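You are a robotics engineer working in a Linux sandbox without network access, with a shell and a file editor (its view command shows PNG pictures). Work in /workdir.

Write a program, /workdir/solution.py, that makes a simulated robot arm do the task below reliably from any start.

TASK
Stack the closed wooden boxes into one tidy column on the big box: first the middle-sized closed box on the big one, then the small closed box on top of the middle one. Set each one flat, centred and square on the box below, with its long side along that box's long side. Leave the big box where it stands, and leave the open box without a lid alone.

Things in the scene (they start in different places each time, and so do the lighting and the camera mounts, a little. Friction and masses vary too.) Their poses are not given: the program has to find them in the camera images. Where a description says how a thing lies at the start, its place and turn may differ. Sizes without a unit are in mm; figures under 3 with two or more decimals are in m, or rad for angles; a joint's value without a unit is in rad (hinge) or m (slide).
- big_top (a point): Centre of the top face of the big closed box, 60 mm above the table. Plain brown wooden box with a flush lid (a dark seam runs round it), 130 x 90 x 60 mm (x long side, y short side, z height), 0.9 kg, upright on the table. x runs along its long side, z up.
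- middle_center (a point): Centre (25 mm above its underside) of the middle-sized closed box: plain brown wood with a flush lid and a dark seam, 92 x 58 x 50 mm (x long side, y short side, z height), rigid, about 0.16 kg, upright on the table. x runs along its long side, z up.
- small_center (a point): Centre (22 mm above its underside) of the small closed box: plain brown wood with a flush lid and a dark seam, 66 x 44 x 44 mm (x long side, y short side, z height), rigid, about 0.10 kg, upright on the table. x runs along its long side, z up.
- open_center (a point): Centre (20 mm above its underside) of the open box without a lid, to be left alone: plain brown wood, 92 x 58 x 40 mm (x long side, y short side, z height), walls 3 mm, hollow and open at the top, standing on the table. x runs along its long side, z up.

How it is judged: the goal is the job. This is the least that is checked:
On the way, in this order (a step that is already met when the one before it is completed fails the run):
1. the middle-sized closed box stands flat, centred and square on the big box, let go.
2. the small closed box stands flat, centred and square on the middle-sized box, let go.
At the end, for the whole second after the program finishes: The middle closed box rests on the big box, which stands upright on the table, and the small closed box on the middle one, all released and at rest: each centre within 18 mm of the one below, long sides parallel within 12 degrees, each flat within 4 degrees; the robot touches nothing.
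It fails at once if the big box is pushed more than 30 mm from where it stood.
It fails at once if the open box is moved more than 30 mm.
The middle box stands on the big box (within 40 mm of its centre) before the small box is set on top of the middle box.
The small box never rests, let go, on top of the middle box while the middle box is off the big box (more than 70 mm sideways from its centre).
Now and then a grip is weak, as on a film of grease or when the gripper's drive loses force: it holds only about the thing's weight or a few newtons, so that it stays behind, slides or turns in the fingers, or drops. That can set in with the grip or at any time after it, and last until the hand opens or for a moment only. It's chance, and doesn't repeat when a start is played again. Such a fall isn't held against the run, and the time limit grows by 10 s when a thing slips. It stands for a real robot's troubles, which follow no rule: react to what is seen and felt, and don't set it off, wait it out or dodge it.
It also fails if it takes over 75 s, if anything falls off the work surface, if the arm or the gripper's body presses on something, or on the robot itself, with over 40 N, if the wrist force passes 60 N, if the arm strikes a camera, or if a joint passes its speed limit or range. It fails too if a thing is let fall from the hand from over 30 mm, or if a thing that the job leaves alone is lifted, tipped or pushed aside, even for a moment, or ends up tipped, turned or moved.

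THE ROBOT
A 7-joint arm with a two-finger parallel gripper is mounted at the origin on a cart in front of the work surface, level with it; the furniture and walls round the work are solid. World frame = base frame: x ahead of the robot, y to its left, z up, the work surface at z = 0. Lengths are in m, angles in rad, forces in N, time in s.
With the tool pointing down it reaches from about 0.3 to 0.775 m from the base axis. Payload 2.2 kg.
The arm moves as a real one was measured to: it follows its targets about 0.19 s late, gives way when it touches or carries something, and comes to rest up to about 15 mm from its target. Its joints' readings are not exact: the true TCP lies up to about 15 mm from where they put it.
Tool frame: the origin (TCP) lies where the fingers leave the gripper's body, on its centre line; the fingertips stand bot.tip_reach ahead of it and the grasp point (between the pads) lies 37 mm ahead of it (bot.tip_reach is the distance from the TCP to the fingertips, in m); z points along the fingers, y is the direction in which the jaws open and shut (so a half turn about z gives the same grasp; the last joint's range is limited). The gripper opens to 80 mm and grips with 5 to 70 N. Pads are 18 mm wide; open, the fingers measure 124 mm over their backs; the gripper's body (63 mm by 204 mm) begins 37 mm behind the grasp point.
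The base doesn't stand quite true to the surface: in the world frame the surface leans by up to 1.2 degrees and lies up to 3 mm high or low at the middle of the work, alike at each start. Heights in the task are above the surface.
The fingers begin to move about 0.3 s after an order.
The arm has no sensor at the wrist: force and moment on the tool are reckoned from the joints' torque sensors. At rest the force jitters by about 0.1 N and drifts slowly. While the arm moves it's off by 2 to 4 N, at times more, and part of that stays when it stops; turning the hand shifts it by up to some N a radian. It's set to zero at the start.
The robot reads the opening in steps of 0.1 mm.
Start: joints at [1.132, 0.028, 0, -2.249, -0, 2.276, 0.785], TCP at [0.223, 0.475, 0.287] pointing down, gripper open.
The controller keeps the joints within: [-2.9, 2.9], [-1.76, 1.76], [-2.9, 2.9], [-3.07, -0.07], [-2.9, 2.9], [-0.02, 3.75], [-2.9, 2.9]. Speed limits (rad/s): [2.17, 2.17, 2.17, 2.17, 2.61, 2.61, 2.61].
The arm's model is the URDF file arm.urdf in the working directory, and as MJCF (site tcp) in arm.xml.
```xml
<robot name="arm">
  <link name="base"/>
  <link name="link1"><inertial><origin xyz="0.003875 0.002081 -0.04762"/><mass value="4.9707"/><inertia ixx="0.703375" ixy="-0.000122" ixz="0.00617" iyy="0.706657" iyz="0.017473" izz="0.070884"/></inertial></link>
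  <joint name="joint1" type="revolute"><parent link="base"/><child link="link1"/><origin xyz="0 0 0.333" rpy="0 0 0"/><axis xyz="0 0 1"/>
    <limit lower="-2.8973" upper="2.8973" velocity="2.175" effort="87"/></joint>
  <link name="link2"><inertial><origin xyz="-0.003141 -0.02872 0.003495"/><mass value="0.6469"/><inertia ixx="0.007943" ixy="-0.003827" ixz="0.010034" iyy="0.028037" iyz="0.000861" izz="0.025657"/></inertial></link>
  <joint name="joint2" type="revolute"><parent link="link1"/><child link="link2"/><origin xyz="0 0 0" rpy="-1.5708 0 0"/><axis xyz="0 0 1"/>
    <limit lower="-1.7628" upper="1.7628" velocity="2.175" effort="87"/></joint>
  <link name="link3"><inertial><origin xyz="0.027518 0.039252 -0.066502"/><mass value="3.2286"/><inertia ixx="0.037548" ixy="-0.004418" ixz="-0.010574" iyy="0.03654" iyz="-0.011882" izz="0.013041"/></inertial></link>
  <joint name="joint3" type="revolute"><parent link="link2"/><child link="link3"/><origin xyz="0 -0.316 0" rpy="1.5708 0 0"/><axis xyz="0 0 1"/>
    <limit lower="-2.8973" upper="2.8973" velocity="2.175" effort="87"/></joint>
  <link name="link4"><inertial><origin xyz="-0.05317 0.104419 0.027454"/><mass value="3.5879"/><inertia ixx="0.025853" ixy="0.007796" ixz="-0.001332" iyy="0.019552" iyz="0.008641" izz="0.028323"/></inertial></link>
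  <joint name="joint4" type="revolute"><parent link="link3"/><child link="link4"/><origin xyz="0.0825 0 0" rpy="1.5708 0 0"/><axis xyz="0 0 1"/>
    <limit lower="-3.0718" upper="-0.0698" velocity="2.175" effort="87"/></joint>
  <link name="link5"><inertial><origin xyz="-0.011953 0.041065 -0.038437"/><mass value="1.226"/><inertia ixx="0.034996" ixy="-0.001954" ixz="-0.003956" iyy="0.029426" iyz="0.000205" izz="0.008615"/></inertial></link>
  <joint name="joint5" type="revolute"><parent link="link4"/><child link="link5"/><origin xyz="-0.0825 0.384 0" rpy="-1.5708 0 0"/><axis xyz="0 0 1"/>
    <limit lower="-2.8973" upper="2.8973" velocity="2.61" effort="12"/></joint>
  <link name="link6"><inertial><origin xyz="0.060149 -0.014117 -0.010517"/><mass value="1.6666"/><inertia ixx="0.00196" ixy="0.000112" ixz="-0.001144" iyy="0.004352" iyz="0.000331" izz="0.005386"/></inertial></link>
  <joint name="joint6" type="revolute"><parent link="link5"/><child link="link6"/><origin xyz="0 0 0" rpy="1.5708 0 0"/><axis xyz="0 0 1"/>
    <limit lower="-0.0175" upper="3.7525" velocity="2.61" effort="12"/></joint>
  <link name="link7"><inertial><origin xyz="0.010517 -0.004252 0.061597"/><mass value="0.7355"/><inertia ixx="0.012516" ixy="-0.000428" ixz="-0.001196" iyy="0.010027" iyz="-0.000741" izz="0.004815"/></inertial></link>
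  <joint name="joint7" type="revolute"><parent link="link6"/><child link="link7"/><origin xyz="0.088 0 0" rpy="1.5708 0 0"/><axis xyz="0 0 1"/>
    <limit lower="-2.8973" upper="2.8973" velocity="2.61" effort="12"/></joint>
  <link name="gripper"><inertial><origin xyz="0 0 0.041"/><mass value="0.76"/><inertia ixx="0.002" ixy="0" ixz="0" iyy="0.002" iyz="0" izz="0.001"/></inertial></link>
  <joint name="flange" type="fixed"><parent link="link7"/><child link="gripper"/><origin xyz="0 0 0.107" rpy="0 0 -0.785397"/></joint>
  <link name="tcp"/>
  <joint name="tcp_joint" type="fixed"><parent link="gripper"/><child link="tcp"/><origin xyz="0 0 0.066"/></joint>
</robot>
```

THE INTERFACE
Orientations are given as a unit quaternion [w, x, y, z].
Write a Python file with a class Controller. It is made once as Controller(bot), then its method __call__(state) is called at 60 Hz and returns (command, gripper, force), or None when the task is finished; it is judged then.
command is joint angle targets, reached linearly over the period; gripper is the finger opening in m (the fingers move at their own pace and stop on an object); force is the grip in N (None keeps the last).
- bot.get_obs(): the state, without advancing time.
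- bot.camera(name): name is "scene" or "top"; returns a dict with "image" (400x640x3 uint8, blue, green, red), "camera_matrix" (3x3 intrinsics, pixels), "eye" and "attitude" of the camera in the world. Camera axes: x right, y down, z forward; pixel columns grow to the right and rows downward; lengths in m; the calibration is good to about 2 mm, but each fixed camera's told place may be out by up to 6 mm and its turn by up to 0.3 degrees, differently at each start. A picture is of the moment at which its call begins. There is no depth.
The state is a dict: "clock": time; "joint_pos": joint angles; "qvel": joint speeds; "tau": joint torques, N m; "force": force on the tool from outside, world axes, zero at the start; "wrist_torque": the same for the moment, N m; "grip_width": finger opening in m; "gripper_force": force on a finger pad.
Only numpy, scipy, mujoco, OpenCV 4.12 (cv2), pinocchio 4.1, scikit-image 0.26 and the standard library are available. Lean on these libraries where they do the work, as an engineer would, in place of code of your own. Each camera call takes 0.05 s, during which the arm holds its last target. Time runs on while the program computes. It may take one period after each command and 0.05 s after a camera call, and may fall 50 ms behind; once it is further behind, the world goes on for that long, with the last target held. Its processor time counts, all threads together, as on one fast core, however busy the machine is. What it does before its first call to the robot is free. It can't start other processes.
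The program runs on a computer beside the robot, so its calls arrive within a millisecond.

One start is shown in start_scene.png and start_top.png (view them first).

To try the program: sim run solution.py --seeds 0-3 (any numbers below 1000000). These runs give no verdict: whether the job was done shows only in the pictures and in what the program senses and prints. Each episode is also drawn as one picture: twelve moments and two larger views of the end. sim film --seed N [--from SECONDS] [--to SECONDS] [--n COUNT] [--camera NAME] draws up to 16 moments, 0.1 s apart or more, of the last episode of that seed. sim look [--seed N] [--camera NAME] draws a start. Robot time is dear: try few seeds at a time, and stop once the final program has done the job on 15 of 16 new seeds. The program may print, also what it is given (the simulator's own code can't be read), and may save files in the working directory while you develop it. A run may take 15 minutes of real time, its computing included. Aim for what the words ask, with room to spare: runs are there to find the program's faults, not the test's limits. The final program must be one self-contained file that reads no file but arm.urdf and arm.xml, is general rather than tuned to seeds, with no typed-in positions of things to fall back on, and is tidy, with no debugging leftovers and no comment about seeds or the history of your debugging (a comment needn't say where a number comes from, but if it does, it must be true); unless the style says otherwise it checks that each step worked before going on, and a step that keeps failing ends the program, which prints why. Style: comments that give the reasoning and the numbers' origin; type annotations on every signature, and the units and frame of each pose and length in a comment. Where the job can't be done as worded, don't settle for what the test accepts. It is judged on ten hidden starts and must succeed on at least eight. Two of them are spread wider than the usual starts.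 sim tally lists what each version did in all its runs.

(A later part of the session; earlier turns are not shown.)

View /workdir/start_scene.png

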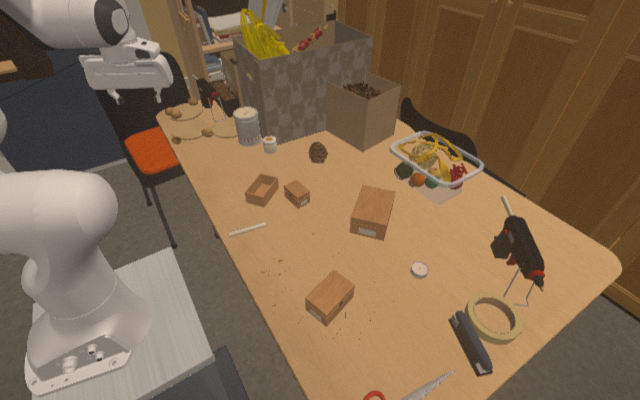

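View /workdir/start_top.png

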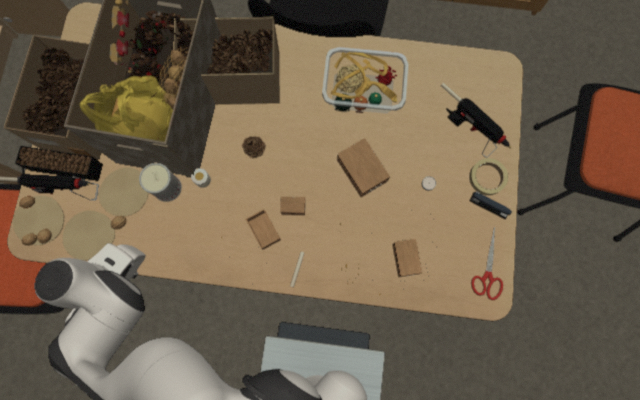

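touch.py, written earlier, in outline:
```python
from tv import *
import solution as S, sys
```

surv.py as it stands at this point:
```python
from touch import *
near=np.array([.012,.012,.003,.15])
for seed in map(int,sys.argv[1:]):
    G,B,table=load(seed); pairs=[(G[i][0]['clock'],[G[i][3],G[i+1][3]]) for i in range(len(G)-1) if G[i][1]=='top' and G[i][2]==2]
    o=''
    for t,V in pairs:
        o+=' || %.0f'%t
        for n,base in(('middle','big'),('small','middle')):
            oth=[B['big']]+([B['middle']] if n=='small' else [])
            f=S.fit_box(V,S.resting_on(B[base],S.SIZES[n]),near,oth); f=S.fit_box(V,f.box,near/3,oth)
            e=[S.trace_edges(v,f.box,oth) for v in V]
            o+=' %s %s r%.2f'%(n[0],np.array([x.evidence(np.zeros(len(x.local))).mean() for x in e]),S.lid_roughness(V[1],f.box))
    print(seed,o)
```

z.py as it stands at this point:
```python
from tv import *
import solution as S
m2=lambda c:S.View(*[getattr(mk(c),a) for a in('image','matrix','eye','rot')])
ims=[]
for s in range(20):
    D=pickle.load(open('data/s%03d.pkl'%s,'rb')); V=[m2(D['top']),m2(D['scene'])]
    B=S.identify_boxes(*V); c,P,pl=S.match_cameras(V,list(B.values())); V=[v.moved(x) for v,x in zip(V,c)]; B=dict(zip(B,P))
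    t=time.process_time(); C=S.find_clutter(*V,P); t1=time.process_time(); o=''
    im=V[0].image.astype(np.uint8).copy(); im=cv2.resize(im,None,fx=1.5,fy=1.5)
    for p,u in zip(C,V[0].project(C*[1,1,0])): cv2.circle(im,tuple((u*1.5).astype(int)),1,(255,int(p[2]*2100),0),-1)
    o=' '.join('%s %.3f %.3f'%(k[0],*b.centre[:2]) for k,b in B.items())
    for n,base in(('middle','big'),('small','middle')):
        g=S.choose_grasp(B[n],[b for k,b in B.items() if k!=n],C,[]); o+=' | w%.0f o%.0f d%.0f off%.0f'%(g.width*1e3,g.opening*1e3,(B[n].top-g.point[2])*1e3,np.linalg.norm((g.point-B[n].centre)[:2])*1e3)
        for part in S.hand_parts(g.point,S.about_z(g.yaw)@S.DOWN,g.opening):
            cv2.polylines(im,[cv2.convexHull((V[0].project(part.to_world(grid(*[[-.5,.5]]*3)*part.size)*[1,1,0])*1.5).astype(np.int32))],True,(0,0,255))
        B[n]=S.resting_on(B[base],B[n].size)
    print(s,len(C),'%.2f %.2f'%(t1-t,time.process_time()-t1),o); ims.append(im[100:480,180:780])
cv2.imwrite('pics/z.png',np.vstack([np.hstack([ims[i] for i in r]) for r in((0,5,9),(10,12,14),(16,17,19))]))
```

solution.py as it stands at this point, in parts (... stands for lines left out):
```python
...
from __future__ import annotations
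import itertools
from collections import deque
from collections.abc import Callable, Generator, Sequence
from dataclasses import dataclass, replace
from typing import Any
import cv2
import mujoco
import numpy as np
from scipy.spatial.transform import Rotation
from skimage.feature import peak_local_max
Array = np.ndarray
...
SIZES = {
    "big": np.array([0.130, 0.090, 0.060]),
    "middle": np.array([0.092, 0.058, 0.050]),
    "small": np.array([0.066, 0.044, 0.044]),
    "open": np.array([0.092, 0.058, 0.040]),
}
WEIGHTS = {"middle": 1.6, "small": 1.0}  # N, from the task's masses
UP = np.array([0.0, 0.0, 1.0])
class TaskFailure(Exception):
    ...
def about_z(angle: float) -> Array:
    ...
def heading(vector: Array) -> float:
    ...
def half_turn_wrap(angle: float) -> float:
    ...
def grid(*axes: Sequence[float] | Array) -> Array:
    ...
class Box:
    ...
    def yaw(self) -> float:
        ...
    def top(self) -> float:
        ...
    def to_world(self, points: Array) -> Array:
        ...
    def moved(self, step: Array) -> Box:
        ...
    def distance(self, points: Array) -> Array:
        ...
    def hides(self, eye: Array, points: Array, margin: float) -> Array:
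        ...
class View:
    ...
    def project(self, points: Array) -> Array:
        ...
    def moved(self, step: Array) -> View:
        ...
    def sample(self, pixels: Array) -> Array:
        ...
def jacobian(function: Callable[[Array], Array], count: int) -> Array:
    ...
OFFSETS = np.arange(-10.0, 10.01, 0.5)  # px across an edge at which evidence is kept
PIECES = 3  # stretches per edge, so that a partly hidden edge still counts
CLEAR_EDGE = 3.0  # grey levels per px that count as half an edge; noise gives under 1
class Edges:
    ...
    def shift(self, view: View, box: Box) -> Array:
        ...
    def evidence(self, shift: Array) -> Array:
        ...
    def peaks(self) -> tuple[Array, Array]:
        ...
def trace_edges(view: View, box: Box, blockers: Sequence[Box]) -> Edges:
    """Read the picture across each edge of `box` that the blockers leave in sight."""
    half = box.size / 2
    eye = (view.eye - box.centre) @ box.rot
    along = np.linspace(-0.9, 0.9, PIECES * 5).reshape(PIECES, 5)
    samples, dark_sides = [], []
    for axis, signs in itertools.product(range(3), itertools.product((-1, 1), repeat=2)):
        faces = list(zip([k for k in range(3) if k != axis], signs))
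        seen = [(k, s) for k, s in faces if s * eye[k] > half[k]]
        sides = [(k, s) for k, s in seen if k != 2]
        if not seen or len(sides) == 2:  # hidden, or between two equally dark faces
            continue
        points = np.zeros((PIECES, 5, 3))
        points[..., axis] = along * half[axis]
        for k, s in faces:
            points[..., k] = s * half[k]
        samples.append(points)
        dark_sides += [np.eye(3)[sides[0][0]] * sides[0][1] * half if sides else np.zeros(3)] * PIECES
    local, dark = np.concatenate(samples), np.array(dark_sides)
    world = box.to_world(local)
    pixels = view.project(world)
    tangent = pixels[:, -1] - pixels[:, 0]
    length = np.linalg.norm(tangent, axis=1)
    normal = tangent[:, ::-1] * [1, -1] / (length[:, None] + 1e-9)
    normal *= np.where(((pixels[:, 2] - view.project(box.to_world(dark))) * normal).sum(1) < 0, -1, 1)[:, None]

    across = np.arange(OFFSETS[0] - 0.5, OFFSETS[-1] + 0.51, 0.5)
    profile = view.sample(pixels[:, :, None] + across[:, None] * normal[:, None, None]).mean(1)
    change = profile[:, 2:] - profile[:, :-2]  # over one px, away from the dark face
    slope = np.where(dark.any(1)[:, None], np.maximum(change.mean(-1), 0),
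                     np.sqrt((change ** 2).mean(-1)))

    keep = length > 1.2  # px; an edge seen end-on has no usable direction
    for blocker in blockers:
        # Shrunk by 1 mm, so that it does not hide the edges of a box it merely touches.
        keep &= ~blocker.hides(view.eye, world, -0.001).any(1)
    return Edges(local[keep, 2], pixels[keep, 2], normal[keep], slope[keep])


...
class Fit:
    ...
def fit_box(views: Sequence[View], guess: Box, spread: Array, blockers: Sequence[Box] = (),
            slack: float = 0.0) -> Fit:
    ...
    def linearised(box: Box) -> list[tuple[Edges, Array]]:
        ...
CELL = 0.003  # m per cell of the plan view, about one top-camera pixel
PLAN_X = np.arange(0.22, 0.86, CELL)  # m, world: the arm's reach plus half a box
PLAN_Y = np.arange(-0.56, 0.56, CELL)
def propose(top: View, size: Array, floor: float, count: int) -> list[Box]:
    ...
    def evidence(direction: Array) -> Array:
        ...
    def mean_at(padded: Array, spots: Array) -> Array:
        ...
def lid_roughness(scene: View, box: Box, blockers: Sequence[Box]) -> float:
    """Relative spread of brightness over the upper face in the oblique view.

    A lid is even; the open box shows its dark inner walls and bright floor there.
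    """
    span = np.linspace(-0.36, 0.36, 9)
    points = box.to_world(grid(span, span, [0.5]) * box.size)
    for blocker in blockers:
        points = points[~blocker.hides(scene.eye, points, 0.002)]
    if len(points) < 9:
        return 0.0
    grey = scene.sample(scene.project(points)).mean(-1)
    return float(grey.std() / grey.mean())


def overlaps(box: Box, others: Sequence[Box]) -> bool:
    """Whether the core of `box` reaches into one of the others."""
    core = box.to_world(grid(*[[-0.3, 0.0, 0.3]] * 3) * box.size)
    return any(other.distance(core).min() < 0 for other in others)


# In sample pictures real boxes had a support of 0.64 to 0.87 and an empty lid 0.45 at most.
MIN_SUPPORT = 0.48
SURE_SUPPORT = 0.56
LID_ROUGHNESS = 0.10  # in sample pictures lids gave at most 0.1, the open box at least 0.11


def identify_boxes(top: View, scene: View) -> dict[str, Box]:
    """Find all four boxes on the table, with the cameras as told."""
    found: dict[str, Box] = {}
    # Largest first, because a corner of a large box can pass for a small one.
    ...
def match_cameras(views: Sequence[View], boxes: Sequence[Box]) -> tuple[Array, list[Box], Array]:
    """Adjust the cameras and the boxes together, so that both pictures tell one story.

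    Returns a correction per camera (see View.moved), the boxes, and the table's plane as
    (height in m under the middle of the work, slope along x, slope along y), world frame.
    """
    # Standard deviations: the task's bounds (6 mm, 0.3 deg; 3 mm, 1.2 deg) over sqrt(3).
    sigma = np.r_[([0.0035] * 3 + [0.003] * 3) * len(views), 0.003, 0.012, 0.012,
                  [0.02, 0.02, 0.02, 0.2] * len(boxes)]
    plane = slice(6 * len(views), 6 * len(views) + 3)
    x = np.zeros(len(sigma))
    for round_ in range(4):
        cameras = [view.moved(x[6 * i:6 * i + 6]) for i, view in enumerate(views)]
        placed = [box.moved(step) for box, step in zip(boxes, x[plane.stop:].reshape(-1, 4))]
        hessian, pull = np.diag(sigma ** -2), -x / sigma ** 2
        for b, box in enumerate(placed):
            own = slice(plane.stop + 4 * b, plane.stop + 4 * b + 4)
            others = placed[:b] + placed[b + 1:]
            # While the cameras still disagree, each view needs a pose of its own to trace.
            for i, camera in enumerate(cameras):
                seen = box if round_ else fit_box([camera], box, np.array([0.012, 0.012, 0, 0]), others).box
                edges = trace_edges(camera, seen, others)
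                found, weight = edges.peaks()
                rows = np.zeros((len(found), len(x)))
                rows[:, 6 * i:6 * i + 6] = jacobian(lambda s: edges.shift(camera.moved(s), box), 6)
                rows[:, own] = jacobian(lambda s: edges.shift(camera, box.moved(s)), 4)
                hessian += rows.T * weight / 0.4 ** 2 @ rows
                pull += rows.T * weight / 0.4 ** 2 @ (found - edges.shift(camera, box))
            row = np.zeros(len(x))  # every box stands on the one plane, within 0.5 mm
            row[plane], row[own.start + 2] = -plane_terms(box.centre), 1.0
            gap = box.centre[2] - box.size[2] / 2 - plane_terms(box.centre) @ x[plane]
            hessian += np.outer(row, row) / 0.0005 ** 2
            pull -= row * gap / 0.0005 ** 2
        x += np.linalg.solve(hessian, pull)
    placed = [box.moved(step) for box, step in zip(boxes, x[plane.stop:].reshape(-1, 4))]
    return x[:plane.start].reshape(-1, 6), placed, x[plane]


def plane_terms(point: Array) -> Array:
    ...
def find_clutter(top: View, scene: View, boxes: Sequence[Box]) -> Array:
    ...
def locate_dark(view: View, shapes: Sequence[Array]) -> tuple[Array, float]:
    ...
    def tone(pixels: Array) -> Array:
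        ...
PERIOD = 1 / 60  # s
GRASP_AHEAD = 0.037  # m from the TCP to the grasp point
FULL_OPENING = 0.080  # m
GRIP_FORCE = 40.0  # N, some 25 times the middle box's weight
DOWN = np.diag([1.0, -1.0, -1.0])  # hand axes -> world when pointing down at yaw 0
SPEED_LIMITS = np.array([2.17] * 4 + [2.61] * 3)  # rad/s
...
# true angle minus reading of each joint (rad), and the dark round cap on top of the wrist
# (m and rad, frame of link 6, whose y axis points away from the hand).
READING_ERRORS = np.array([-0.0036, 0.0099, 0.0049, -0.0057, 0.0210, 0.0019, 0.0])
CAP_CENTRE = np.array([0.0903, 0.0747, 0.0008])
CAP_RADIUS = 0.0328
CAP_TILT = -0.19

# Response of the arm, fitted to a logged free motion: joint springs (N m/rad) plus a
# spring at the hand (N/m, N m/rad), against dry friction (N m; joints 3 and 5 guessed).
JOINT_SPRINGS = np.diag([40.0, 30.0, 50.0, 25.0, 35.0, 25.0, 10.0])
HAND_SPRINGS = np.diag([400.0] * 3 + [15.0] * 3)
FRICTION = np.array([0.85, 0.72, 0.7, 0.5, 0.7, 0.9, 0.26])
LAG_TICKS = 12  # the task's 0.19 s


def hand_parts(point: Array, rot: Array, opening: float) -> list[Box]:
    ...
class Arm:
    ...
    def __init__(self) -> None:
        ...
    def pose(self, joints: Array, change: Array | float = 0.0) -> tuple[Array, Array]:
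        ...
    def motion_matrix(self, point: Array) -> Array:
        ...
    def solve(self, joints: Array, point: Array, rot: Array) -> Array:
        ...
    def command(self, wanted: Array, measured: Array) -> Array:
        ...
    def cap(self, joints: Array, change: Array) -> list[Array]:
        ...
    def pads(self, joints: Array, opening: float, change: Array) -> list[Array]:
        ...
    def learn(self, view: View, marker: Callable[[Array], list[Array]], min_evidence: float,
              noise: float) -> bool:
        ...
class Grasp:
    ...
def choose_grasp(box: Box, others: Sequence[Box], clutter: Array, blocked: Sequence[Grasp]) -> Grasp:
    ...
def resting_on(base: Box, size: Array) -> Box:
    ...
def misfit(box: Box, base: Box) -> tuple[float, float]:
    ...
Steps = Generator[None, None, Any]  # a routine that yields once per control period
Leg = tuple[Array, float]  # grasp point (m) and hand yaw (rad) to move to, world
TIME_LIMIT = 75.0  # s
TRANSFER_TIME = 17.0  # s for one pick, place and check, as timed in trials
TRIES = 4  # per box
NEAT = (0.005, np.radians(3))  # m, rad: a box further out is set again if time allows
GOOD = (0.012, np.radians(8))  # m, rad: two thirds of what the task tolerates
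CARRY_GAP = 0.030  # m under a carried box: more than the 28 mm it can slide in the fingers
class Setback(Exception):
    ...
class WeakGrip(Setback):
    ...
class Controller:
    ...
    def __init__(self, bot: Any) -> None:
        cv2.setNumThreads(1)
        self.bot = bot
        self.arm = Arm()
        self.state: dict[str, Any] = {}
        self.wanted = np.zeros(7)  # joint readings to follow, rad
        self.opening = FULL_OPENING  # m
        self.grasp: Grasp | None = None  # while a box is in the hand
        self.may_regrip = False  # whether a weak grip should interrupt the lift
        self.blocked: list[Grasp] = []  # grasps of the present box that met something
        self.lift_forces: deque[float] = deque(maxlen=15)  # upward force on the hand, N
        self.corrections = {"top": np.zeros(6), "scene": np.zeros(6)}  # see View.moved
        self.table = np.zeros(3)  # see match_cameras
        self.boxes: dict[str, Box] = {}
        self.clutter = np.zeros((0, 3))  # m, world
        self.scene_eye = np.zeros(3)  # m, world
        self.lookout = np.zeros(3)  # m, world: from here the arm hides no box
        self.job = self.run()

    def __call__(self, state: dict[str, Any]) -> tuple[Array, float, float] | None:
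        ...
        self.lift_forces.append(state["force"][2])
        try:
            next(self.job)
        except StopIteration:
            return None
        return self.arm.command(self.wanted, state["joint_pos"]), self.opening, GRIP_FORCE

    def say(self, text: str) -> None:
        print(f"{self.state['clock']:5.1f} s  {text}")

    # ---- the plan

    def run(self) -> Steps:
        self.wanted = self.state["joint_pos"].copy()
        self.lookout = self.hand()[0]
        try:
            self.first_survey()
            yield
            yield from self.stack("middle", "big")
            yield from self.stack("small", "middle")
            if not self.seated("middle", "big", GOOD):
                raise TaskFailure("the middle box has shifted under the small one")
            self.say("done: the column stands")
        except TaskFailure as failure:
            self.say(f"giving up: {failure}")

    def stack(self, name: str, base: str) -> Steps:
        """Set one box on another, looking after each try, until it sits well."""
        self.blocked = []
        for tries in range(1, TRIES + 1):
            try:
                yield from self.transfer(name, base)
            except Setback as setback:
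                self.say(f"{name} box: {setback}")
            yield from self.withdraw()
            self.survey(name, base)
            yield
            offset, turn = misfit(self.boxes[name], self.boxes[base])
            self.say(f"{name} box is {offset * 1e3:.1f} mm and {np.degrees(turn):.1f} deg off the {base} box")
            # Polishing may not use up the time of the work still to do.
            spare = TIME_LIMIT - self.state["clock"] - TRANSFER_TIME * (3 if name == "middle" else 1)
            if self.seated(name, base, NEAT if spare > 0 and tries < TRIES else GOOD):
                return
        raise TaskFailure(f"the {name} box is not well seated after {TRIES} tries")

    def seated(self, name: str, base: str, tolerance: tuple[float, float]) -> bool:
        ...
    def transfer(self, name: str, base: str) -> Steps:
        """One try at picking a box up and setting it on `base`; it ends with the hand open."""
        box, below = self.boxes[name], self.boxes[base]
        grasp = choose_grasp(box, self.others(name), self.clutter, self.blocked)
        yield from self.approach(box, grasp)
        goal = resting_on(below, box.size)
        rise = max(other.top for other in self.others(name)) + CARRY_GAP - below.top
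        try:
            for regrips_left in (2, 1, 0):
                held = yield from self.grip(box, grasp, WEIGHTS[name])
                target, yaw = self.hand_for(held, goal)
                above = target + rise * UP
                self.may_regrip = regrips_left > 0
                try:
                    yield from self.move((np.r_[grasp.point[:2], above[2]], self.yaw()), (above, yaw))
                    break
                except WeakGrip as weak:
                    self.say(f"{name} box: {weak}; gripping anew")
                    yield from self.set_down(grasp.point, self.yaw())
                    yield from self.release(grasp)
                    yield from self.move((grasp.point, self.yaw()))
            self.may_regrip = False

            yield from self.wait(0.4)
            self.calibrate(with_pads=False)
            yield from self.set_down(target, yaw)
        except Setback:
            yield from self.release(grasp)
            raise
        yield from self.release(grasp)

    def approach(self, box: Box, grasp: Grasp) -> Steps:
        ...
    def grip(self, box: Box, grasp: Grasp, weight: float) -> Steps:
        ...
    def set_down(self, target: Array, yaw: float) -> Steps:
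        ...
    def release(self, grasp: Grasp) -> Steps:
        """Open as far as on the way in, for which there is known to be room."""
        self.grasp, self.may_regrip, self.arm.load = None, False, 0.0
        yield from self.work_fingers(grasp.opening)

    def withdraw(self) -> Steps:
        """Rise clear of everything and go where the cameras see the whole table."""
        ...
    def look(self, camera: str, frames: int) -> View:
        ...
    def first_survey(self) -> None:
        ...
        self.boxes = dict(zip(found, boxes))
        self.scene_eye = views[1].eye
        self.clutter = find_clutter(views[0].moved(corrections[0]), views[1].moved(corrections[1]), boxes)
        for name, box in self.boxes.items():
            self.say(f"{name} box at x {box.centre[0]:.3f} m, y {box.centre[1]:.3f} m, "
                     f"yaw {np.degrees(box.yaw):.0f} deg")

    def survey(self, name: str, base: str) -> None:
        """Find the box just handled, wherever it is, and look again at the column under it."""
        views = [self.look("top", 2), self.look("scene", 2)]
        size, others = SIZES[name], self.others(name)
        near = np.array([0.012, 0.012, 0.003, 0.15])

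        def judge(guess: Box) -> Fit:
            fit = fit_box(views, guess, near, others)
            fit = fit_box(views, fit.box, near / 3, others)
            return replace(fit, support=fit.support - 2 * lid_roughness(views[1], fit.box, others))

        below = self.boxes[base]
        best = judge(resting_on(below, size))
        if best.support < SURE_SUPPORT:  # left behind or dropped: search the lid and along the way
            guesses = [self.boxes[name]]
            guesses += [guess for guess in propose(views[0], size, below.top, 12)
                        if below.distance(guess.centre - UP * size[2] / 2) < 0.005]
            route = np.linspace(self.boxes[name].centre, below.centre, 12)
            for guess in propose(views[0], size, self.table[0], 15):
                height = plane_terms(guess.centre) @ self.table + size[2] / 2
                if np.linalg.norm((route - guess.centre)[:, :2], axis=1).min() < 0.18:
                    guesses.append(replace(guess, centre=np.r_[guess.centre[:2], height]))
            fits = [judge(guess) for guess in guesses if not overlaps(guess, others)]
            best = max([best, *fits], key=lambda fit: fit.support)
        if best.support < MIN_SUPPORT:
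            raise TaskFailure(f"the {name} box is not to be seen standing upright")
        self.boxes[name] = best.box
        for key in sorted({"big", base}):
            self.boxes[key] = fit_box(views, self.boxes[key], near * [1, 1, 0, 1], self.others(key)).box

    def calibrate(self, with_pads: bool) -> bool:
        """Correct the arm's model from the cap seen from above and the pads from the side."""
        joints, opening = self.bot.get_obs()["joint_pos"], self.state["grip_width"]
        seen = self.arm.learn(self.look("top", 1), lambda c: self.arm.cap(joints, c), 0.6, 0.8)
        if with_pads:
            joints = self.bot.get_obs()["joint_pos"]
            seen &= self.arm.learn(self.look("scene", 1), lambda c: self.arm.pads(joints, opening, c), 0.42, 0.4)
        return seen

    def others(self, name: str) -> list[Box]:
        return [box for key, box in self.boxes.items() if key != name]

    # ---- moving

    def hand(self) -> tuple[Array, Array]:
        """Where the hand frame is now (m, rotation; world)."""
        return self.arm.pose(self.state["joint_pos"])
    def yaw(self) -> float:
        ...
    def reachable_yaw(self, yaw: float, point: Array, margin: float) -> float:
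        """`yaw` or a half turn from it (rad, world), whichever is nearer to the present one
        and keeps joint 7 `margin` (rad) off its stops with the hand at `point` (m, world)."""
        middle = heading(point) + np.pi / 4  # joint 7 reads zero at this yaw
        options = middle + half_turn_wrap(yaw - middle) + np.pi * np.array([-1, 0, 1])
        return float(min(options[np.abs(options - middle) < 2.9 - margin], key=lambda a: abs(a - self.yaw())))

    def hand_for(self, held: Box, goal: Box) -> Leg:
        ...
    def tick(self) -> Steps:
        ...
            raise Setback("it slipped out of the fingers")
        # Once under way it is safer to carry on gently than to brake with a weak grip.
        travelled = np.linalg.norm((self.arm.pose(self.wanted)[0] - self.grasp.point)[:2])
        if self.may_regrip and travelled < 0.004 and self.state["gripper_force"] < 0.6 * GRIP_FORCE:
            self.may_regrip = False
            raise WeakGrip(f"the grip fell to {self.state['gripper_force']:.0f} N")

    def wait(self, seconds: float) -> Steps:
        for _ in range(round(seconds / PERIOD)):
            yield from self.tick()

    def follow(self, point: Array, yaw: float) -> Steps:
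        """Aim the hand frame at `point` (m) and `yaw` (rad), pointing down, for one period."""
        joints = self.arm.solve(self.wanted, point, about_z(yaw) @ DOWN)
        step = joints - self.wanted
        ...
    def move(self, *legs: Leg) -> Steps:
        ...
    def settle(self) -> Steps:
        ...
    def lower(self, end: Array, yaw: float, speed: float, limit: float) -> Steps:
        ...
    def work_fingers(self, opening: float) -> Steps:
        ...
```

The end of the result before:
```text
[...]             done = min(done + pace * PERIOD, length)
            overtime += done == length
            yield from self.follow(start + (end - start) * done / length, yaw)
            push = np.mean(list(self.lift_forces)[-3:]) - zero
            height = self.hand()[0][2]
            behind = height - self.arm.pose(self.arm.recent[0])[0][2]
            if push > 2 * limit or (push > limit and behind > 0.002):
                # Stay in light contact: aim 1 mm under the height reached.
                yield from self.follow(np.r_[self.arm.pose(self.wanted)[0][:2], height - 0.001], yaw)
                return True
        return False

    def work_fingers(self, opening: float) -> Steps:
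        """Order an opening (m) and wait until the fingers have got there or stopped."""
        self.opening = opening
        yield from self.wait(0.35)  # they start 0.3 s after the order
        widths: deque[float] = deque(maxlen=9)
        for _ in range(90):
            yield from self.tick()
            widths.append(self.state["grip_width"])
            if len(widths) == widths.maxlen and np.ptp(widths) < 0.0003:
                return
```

```bash
cd /workdir; python3 - <<'E'
s=open('solution.py').read()
def R(a,b):
    global s
    assert s.count(a)==1,(s.count(a),a); s=s.replace(a,b)
def between(a,b,new):
    global s
    assert s.count(a)==1,a
    i=s.index(a); j=s.index(b,i); s=s[:i]+new+s[j:]
R('''    normal *= np.where(((pixels[:, 2] - view.project(box.to_world(dark))) * normal).sum(1) < 0, -1, 1)[:, None]
''','''    outward = pixels[:, 2] - view.project(box.to_world(dark))
    normal[(outward * normal).sum(1) < 0] *= -1
''')
R("    # Standard deviations: the task's bounds (6 mm, 0.3 deg; 3 mm, 1.2 deg) over sqrt(3).\n",
"    # Standard deviations: for the cameras and the table's lean, the task's bounds (6 mm,\n    # 0.3 deg, 1.2 deg) over sqrt(3); 3 mm for the table's height; the boxes are left free.\n")
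R('''# Response of the arm, fitted to a logged free motion: joint springs (N m/rad) plus a
# spring at the hand (N/m, N m/rad), against dry friction (N m; joints 3 and 5 guessed).''',
'''# The arm as joint springs (N m/rad) plus a spring at the hand (N/m, N m/rad), working
# against dry friction (N m). The springs are assumed values that reproduce a logged motion
# to 2 mm; the friction is estimated from that log, and guessed for joints 3 and 5.''')
R("blocker.hides(scene.eye, points, 0.002)","blocker.hides(scene.eye, points, 0.006)")
R("# In sample pictures real boxes had a support of 0.64 to 0.87 and an empty lid 0.45 at most.","# In sample pictures stacked boxes had a support over 0.6, and an empty lid under 0.5.")
R("# in sample pictures lids gave at most 0.1, the open box at least 0.11","# in sample pictures lids gave about 0.02, the open box 0.11 to 0.31")
R('''            seen &= self.arm.learn(self.look("scene", 1), lambda c: self.arm.pads(joints, opening, c), 0.42, 0.4)
''','''            seen &= self.arm.learn(self.look("scene", 1), lambda c: self.arm.pads(joints, opening, c),
                                   min_evidence=0.42, noise=0.4)
''')
R('''lambda c: self.arm.cap(joints, c), 0.6, 0.8)
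''','''lambda c: self.arm.cap(joints, c),
                              min_evidence=0.6, noise=0.8)
''')
R('''        return float(min(options[np.abs(options - middle) < 2.9 - margin], key=lambda a: abs(a - self.yaw())))
''','''        options = options[np.abs(options - middle) < 2.9 - margin]
        return float(options[np.abs(options - self.yaw()).argmin()])
''')
R('''        yield from self.work_fingers(grasp.opening)
''','''        yield from self.work_fingers(grasp.opening)
        if self.state["grip_width"] < grasp.width + 0.002:
            raise TaskFailure("the fingers do not open")
''')
R('''            if not self.seated("middle", "big", GOOD):
                raise TaskFailure("the middle box has shifted under the small one")
''','')
R('''        self.blocked = []
        for tries''','''        for tries''')
R("        self.blocked: list[Grasp] = []  # grasps of the present box that met something\n","        self.blocked: list[Grasp] = []  # grasps whose way down met something\n")
R("        grasp = choose_grasp(box, self.others(name), self.clutter, self.blocked)\n","        blocked = [old for old in self.blocked if box.distance(old.point) < 0]\n        grasp = choose_grasp(box, self.others(name), self.clutter, blocked)\n")
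R('''            self.survey(name, base)
            yield
''','''            self.survey(name)
            yield
            if name == "small" and not self.seated("middle", "big", GOOD):
                if self.boxes["small"].centre[2] > self.boxes["middle"].top:
                    raise TaskFailure("the middle box has shifted under the small one")
                yield from self.stack("middle", "big")
''')
between("    def survey(self","    def calibrate",'''    def survey(self, name: str) -> None:
        """Find the box just handled, wherever it is, and look again at the boxes under it."""
        views = [self.look("top", 2), self.look("scene", 2)]
        if name == "small":
            self.locate(views, "small", "middle")
        self.locate(views, "middle", "big")
        big = fit_box(views, self.boxes["big"], np.array([0.012, 0.012, 0.0, 0.15]), self.others("big"))
        if big.support < MIN_SUPPORT:
            raise TaskFailure("the big box is no longer where it stood")
        self.boxes["big"] = big.box

    def locate(self, views: Sequence[View], name: str, base: str) -> None:
        """Find a box in the top and scene views: on `base`, or wherever it was left or fell."""
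        size, below, others = SIZES[name], self.boxes[base], self.others(name)
        near = np.array([0.012, 0.012, 0.003, 0.15])  # m, m, m, rad; world

        def judge(guess: Box) -> Fit:
            """Fit twice, since the edges in sight depend on the pose; a rough lid counts against."""
            fit = fit_box(views, guess, near, others)
            fit = fit_box(views, fit.box, near / 3, others)
            return replace(fit, support=fit.support - 2 * lid_roughness(views[1], fit.box, others))

        best = judge(resting_on(below, size))
        if best.support < SURE_SUPPORT:  # search the whole lid, and the table along the way
            guesses = [self.boxes[name]]
            guesses += [guess for guess in propose(views[0], size, below.top, 12)
                        if below.distance(guess.centre - UP * size[2] / 2) < 0.005]
            route = np.linspace(self.boxes[name].centre, below.centre, 12)
            for guess in propose(views[0], size, self.table[0], 15):
                height = plane_terms(guess.centre) @ self.table + size[2] / 2
                if np.linalg.norm((route - guess.centre)[:, :2], axis=1).min() < 0.18:
                    guesses.append(replace(guess, centre=np.r_[guess.centre[:2], height]))
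            fits = [judge(guess) for guess in guesses if not overlaps(guess, others)]
            best = max([best, *fits], key=lambda fit: fit.support)
        if best.support < MIN_SUPPORT:
            raise TaskFailure(f"the {name} box is not to be seen standing upright")
        self.boxes[name] = best.box

''')
R('''    def say(self, text: str) -> None:
''','''    def say(self, text: str) -> None:
        """Print a progress line with the time."""
''')
R('''    def run(self) -> Steps:
''','''    def run(self) -> Steps:
        """The whole job. The order matters: the small box goes only on a seated middle one."""
''')
R('''    def others(self, name: str) -> list[Box]:
''','''    def others(self, name: str) -> list[Box]:
        """All boxes but the named one, as last seen (world)."""
''')
R('''    def wait(self, seconds: float) -> Steps:
''','''    def wait(self, seconds: float) -> Steps:
        """Hold the present aim."""
''')
open('solution.py','w').write(s)
E
cat > surv.py <<'E'
from touch import *
near=np.array([.012,.012,.003,.15])
for f in sorted(glob.glob('data/run*')):
    seed=int(f[-7:-4]); G,B,table=load(seed); pairs=[(G[i][0]['clock'],[G[i][3],G[i+1][3]]) for i in range(len(G)-1) if G[i][1]=='top' and G[i][2]==2]
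    def judge(V,n,base,oth):
        f=S.fit_box(V,S.resting_on(B[base],S.SIZES[n]),near,oth); f=S.fit_box(V,f.box,near/3,oth); return f.support-2*S.lid_roughness(V[1],f.box,oth)
    V=pairs[-1][1]; O=lambda n:[b for k,b in B.items() if k!=n]
    print(seed,'there: small %.2f middle %.2f big %.2f'%(judge(V,'small','middle',O('small')),judge(V,'middle','big',O('middle')),S.fit_box(V,B['big'],near*[1,1,0,1],O('big')).support),
      '| absent: middle %.2f small %.2f'%(judge(pairs[0][1],'middle','big',[B['big']]),judge(pairs[1][1],'small','middle',[B['big'],B['middle']])))
E
OMP_NUM_THREADS=1 python3 surv.py; OMP_NUM_THREADS=1 python3 z.py | cut -c1-90
```

```text
0 there: small 0.75 middle 0.76 big 0.79 | absent: middle 0.06 small 0.22
1 there: small 0.74 middle 0.81 big 0.86 | absent: middle 0.22 small 0.02
2 there: small 0.76 middle 0.78 big 0.81 | absent: middle 0.04 small -0.36
3 there: small 0.77 middle 0.76 big 0.82 | absent: middle 0.06 small 0.30
4 there: small 0.75 middle 0.75 big 0.85 | absent: middle 0.27 small 0.19
5 there: small 0.71 middle 0.74 big 0.78 | absent: middle 0.22 small 0.29
6 there: small 0.71 middle 0.71 big 0.84 | absent: middle 0.08 small 0.23
7 there: small 0.72 middle 0.78 big 0.87 | absent: middle 0.23 small 0.03
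8 there: small 0.75 middle 0.76 big 0.82 | absent: middle 0.07 small 0.13
9 there: small 0.75 middle 0.76 big 0.86 | absent: middle -0.17 small -0.63
10 there: small 0.75 middle 0.73 big 0.86 | absent: middle 0.03 small 0.28
11 there: small 0.68 middle 0.68 big 0.83 | absent: middle 0.26 small -0.01
12 there: small 0.79 middle 0.78 big 0.88 | absent: middle 0.11 small 0.14
13 there: small 0.69 middle 0.71 big 0.82 | absent: middle 0.22 small -0.46
14 there: small 0.64 middle 0.63 big 0.85 | absent: middle 0.14 small 0.22
15 there: small 0.75 middle 0.76 big 0.85 | absent: middle 0.04 small 0.22
18 there: small 0.76 middle 0.78 big 0.87 | absent: middle 0.24 small 0.16
0 53425 0.23 0.70 b 0.690 -0.005 m 0.495 -0.158 o 0.484 0.008 s 0.444 0.367 | w58 o80 d19 
1 51307 0.23 0.66 b 0.691 0.096 m 0.435 0.336 o 0.457 -0.248 s 0.463 0.123 | w58 o80 d19 o
2 54661 0.22 0.65 b 0.692 -0.136 m 0.533 -0.139 o 0.455 0.254 s 0.542 0.009 | w58 o80 d12 
3 50778 0.20 0.56 b 0.674 0.008 m 0.459 0.000 o 0.452 0.231 s 0.395 -0.212 | w58 o80 d19 o
4 52005 0.17 0.54 b 0.655 0.005 m 0.495 0.129 o 0.448 -0.177 s 0.426 -0.012 | w58 o80 d19 
5 50405 0.19 0.59 b 0.532 0.059 m 0.517 -0.293 o 0.336 0.003 s 0.412 0.288 | w58 o80 d19 o
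6 51508 0.19 0.60 b 0.595 -0.044 m 0.387 -0.241 o 0.476 0.236 s 0.436 -0.062 | w58 o80 d19
7 51049 0.17 0.56 b 0.646 0.067 m 0.460 -0.110 o 0.417 0.207 s 0.499 -0.216 | w58 o80 d19 
8 51764 0.20 0.56 b 0.691 0.042 m 0.398 -0.276 o 0.457 0.209 s 0.462 -0.031 | w58 o80 d19 
9 51901 0.13 0.47 b 0.681 -0.040 m 0.564 0.300 o 0.402 -0.010 s 0.526 -0.320 | w58 o80 d19
10 51052 0.20 0.54 b 0.619 -0.005 m 0.403 -0.241 o 0.424 0.200 s 0.525 0.086 | w58 o80 d19
11 50711 0.16 0.65 b 0.513 0.096 m 0.438 -0.048 o 0.445 -0.199 s 0.361 0.320 | w58 o80 d19
12 52574 0.14 0.66 b 0.603 0.017 m 0.545 0.300 o 0.446 -0.174 s 0.469 0.056 | w58 o80 d12 
13 51844 0.23 0.62 b 0.544 0.093 m 0.437 0.310 o 0.394 0.020 s 0.385 -0.254 | w58 o80 d19 
14 49397 0.19 0.38 b 0.538 -0.101 m 0.459 -0.229 o 0.428 0.256 s 0.503 0.137 | w58 o80 d19
15 51077 0.14 0.42 b 0.613 0.082 m 0.562 -0.125 o 0.452 0.018 s 0.435 0.300 | w58 o80 d19 
16 52204 0.15 0.42 b 0.659 -0.111 m 0.522 0.175 o 0.387 -0.183 s 0.541 0.044 | w58 o80 d19
17 52254 0.16 0.42 b 0.619 0.032 m 0.443 0.024 o 0.504 -0.239 s 0.508 0.196 | w58 o80 d19 
18 51107 0.21 0.50 b 0.660 0.055 m 0.525 -0.091 o 0.482 -0.248 s 0.393 0.199 | w58 o80 d19
19 50977 0.13 0.31 b 0.642 0.075 m 0.502 0.231 o 0.468 -0.161 s 0.443 0.057 | w58 o80 d19
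```

```bash
cd /workdir; md5sum solution.py; sim run solution.py --seeds 100-107 | tee f1.log | grep -v -e printed -e 'box at x'
```

```text
301f59239cc0ad5dc920c6f976c6360f  solution.py
seed 100: ran (35.31 s, 1.01 s of it while the program computed)
  peaks (forces smoothed over 0.04 s; joint_speed as a share of its limit): {'wrist_N': 6.67, 'joint_speed': 0.72}
     16.9 s  middle box is 0.6 mm and 0.1 deg off the big box
     34.0 s  small box is 1.2 mm and 0.5 deg off the middle box
     34.0 s  done: the column stands
seed 101: ran (35.11 s, 1.01 s of it while the program computed)
  peaks (forces smoothed over 0.04 s; joint_speed as a share of its limit): {'wrist_N': 5.23, 'joint_speed': 0.68}
     17.6 s  middle box is 1.7 mm and 0.9 deg off the big box
     33.8 s  small box is 0.1 mm and 0.5 deg off the middle box
     33.8 s  done: the column stands
seed 102: ran (32.26 s, 1.34 s of it while the program computed)
  peaks (forces smoothed over 0.04 s; joint_speed as a share of its limit): {'wrist_N': 7.21, 'joint_speed': 0.68}
     16.7 s  middle box is 1.6 mm and 0.3 deg off the big box
     31.0 s  small box is 0.8 mm and 0.3 deg off the middle box
     31.0 s  done: the column stands
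seed 103: ran (32.77 s, 1.18 s of it while the program computed)
  peaks (forces smoothed over 0.04 s; joint_speed as a share of its limit): {'wrist_N': 7.32, 'joint_speed': 0.73}
     15.8 s  middle box is 0.8 mm and 0.5 deg off the big box
     31.5 s  small box is 2.7 mm and 0.1 deg off the middle box
     31.5 s  done: the column stands
seed 104: ran (34.34 s, 0.94 s of it while the program computed)
  peaks (forces smoothed over 0.04 s; joint_speed as a share of its limit): {'wrist_N': 6.87, 'joint_speed': 0.66}
     17.4 s  middle box is 2.0 mm and 0.0 deg off the big box
     33.0 s  small box is 0.3 mm and 0.2 deg off the middle box
     33.0 s  done: the column stands
seed 105: ran (36.62 s, 1.22 s of it while the program computed)
  peaks (forces smoothed over 0.04 s; joint_speed as a share of its limit): {'wrist_N': 6.81, 'joint_speed': 0.67}
      7.8 s  middle box: the grip fell to 22 N; gripping anew
      9.0 s  no firm support felt: the box is sliding up between the fingers
     19.9 s  middle box is 1.3 mm and 0.7 deg off the big box
     35.3 s  small box is 2.1 mm and 0.2 deg off the middle box
     35.3 s  done: the column stands
seed 106: ran (31.89 s, 0.92 s of it while the program computed)
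  peaks (forces smoothed over 0.04 s; joint_speed as a share of its limit): {'wrist_N': 6.4, 'joint_speed': 0.63}
     16.0 s  middle box is 1.0 mm and 0.2 deg off the big box
     30.6 s  small box is 0.7 mm and 0.5 deg off the middle box
     30.6 s  done: the column stands
seed 107: ran (30.74 s, 0.92 s of it while the program computed)
  peaks (forces smoothed over 0.04 s; joint_speed as a share of its limit): {'wrist_N': 7.45, 'joint_speed': 0.59}
     14.7 s  middle box is 0.6 mm and 0.2 deg off the big box
     29.4 s  small box is 2.9 mm and 0.1 deg off the middle box
     29.4 s  done: the column stands
seed 100 drawn, picture: /workdir/pics/film_65_100.png
seed 101 drawn, picture: /workdir/pics/film_65_101.png
seed 102 drawn, picture: /workdir/pics/film_65_102.png
seed 103 drawn, picture: /workdir/pics/film_65_103.png
seed 104 drawn, picture: /workdir/pics/film_65_104.png
seed 105 drawn, picture: /workdir/pics/film_65_105.png
seed 106 drawn, picture: /workdir/pics/film_65_106.png
seed 107 drawn, picture: /workdir/pics/film_65_107.png
8 run
```

```bash
cd /workdir; sim run solution.py --seeds 108-115 | tee f2.log | grep -v -e printed -e 'box at x' -e drawn; python3 - <<'E'
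import cv2,glob,numpy as np
ims=[]
for s in range(100,116):
    im=cv2.imread(sorted(glob.glob(f'pics/film_*_{s}.png'))[-1]); t=np.hstack([im[730:990,180:440],im[780:1040,830:1090]]).copy(); cv2.putText(t,str(s),(5,18),0,.6,(0,255,255),2); ims.append(t)
cv2.imwrite('pics/z.png',np.vstack([np.hstack(ims[i:i+4]) for i in range(0,16,4)]))
E
```

View /workdir/pics/z.png

```text
seed 108: ran (32.77 s, 0.82 s of it while the program computed)
  peaks (forces smoothed over 0.04 s; joint_speed as a share of its limit): {'wrist_N': 6.33, 'joint_speed': 0.68}
     15.5 s  middle box is 0.6 mm and 0.5 deg off the big box
     31.5 s  small box is 1.1 mm and 0.1 deg off the middle box
     31.5 s  done: the column stands
seed 109: ran (34.47 s, 2.3 s of it while the program computed)
  peaks (forces smoothed over 0.04 s; joint_speed as a share of its limit): {'wrist_N': 6.07, 'joint_speed': 0.68}
     16.8 s  middle box is 1.6 mm and 0.0 deg off the big box
     33.2 s  small box is 1.6 mm and 0.3 deg off the middle box
     33.2 s  done: the column stands
seed 110: ran (34.23 s, 2.7 s of it while the program computed)
  peaks (forces smoothed over 0.04 s; joint_speed as a share of its limit): {'wrist_N': 6.89, 'joint_speed': 0.68}
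     17.9 s  middle box is 1.1 mm and 0.4 deg off the big box
     32.9 s  small box is 0.3 mm and 0.2 deg off the middle box
     32.9 s  done: the column stands
seed 111: ran (33.31 s, 1.09 s of it while the program computed)
  peaks (forces smoothed over 0.04 s; joint_speed as a share of its limit): {'wrist_N': 7.53, 'joint_speed': 0.68}
     15.6 s  middle box is 1.6 mm and 2.2 deg off the big box
     32.0 s  small box is 1.4 mm and 0.7 deg off the middle box
     32.0 s  done: the column stands
seed 112: ran (32.45 s, 0.88 s of it while the program computed)
  peaks (forces smoothed over 0.04 s; joint_speed as a share of its limit): {'wrist_N': 6.54, 'joint_speed': 0.68}
     15.9 s  middle box is 3.2 mm and 0.8 deg off the big box
     31.1 s  small box is 2.9 mm and 0.4 deg off the middle box
     31.1 s  done: the column stands
seed 113: ran (32.16 s, 1.62 s of it while the program computed)
  peaks (forces smoothed over 0.04 s; joint_speed as a share of its limit): {'wrist_N': 5.78, 'joint_speed': 0.52}
     15.6 s  middle box is 1.2 mm and 0.0 deg off the big box
     30.9 s  small box is 1.0 mm and 0.4 deg off the middle box
     30.9 s  done: the column stands
seed 114: ran (34.16 s, 1.43 s of it while the program computed)
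  peaks (forces smoothed over 0.04 s; joint_speed as a share of its limit): {'wrist_N': 5.46, 'joint_speed': 0.71}
     17.2 s  middle box is 0.9 mm and 0.1 deg off the big box
     32.9 s  small box is 0.5 mm and 0.1 deg off the middle box
     32.9 s  done: the column stands
seed 115: ran (32.48 s, 1.03 s of it while the program computed)
  peaks (forces smoothed over 0.04 s; joint_speed as a share of its limit): {'wrist_N': 6.96, 'joint_speed': 0.73}
     15.6 s  middle box is 1.9 mm and 0.1 deg off the big box
     31.2 s  small box is 2.2 mm and 0.2 deg off the middle box
     31.2 s  done: the column stands
8 run
```

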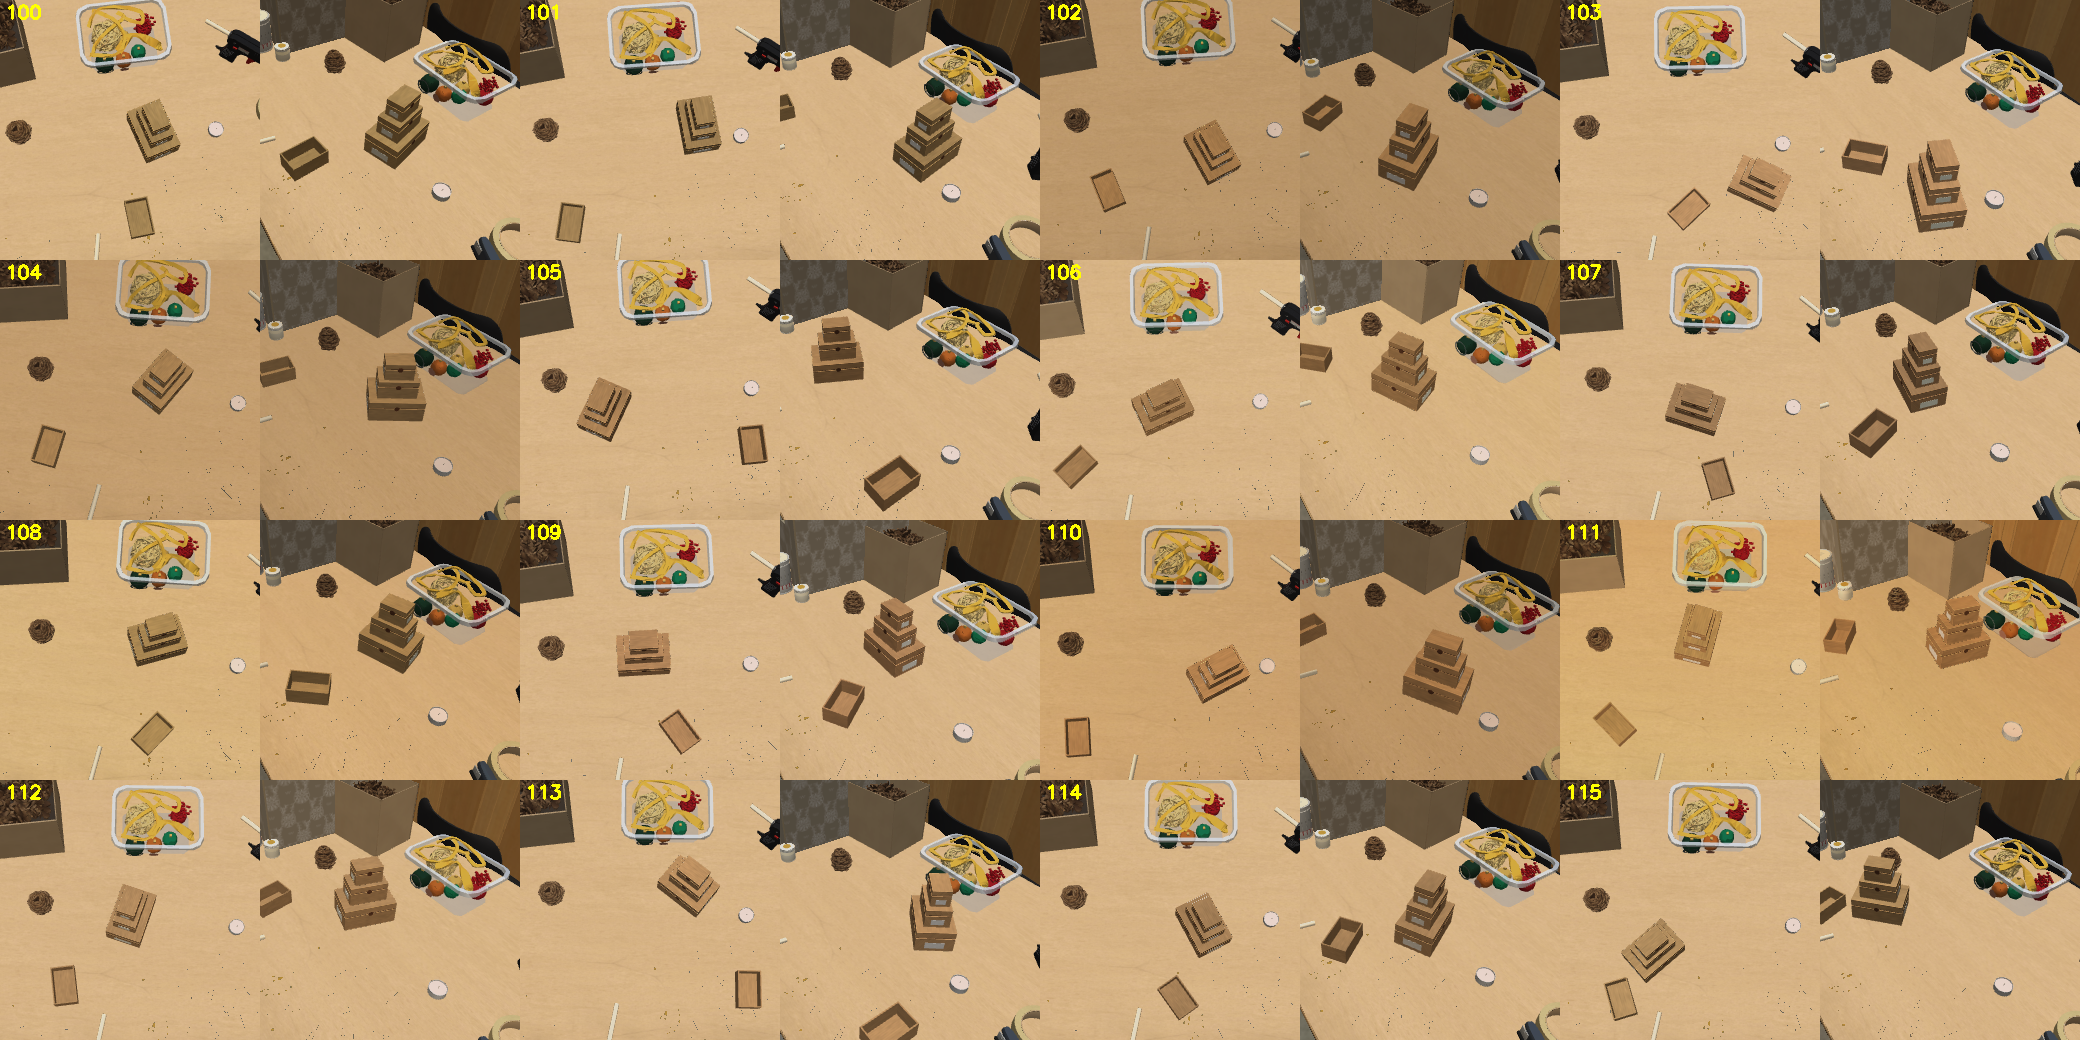

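```bash
cd /workdir; md5sum solution.py; grep -n -i -e seed -e dbg -e pickle -e 'open(' solution.py; awk 'length>110' solution.py; sim tally; mkdir -p scratch; for f in *.py *.sh *.log; do [ $f != solution.py ] && mv $f scratch/; done; mv data scratch/; ls
```

```text
301f59239cc0ad5dc920c6f976c6360f  solution.py
        times = np.max([1.875 * length / 0.55, np.sqrt(5.77 * length / 0.9), 1.875 * twist / 1.8], 0).clip(0.3)
version 1, grab.py: 2 runs, on seeds 0-1; peak wrist force 0 N, highest fall 0 mm, largest shift of a thing to be left alone 0 mm
version 2, grab.py: 20 runs, on seeds 0-19; peak wrist force 0 N, highest fall 0 mm, largest shift of a thing to be left alone 0 mm
version 3, exp1.py: 1 runs, on seeds 0; peak wrist force 1 N, highest fall 0 mm, largest shift of a thing to be left alone 0 mm
version 4, dev.py: 2 runs, on seeds 0-1; peak wrist force 7 N, highest fall 0 mm, largest shift of a thing to be left alone 0 mm
version 5, exp2.py: 3 runs, on seeds 2-4; peak wrist force 2 N, highest fall 0 mm, largest shift of a thing to be left alone 0 mm
version 6, dev.py: 8 runs, on seeds 2-9; peak wrist force 2 N, highest fall 0 mm, largest shift of a thing to be left alone 0 mm
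version 7, dev.py: 8 runs, on seeds 2-9; peak wrist force 10 N, highest fall 0 mm, largest shift of a thing to be left alone 0 mm
version 8, exp3.py: 1 runs, on seeds 1; peak wrist force 10 N, highest fall 0 mm, largest shift of a thing to be left alone 0 mm
version 9, dev.py: 8 runs, on seeds 4-5,9-14; peak wrist force 19 N, highest fall 0 mm, largest shift of a thing to be left alone 0 mm
version 10, dev.py: 4 runs, on seeds 3,7,15,18; peak wrist force 7 N, highest fall 0 mm, largest shift of a thing to be left alone 0 mm
version 11, solution.py as it stands: 16 runs, on seeds 100-115; peak wrist force 8 N, highest fall 0 mm, largest shift of a thing to be left alone 0 mm
arm.urdf
arm.xml
pics
scratch
solution.py
start_scene.png
start_top.png
```

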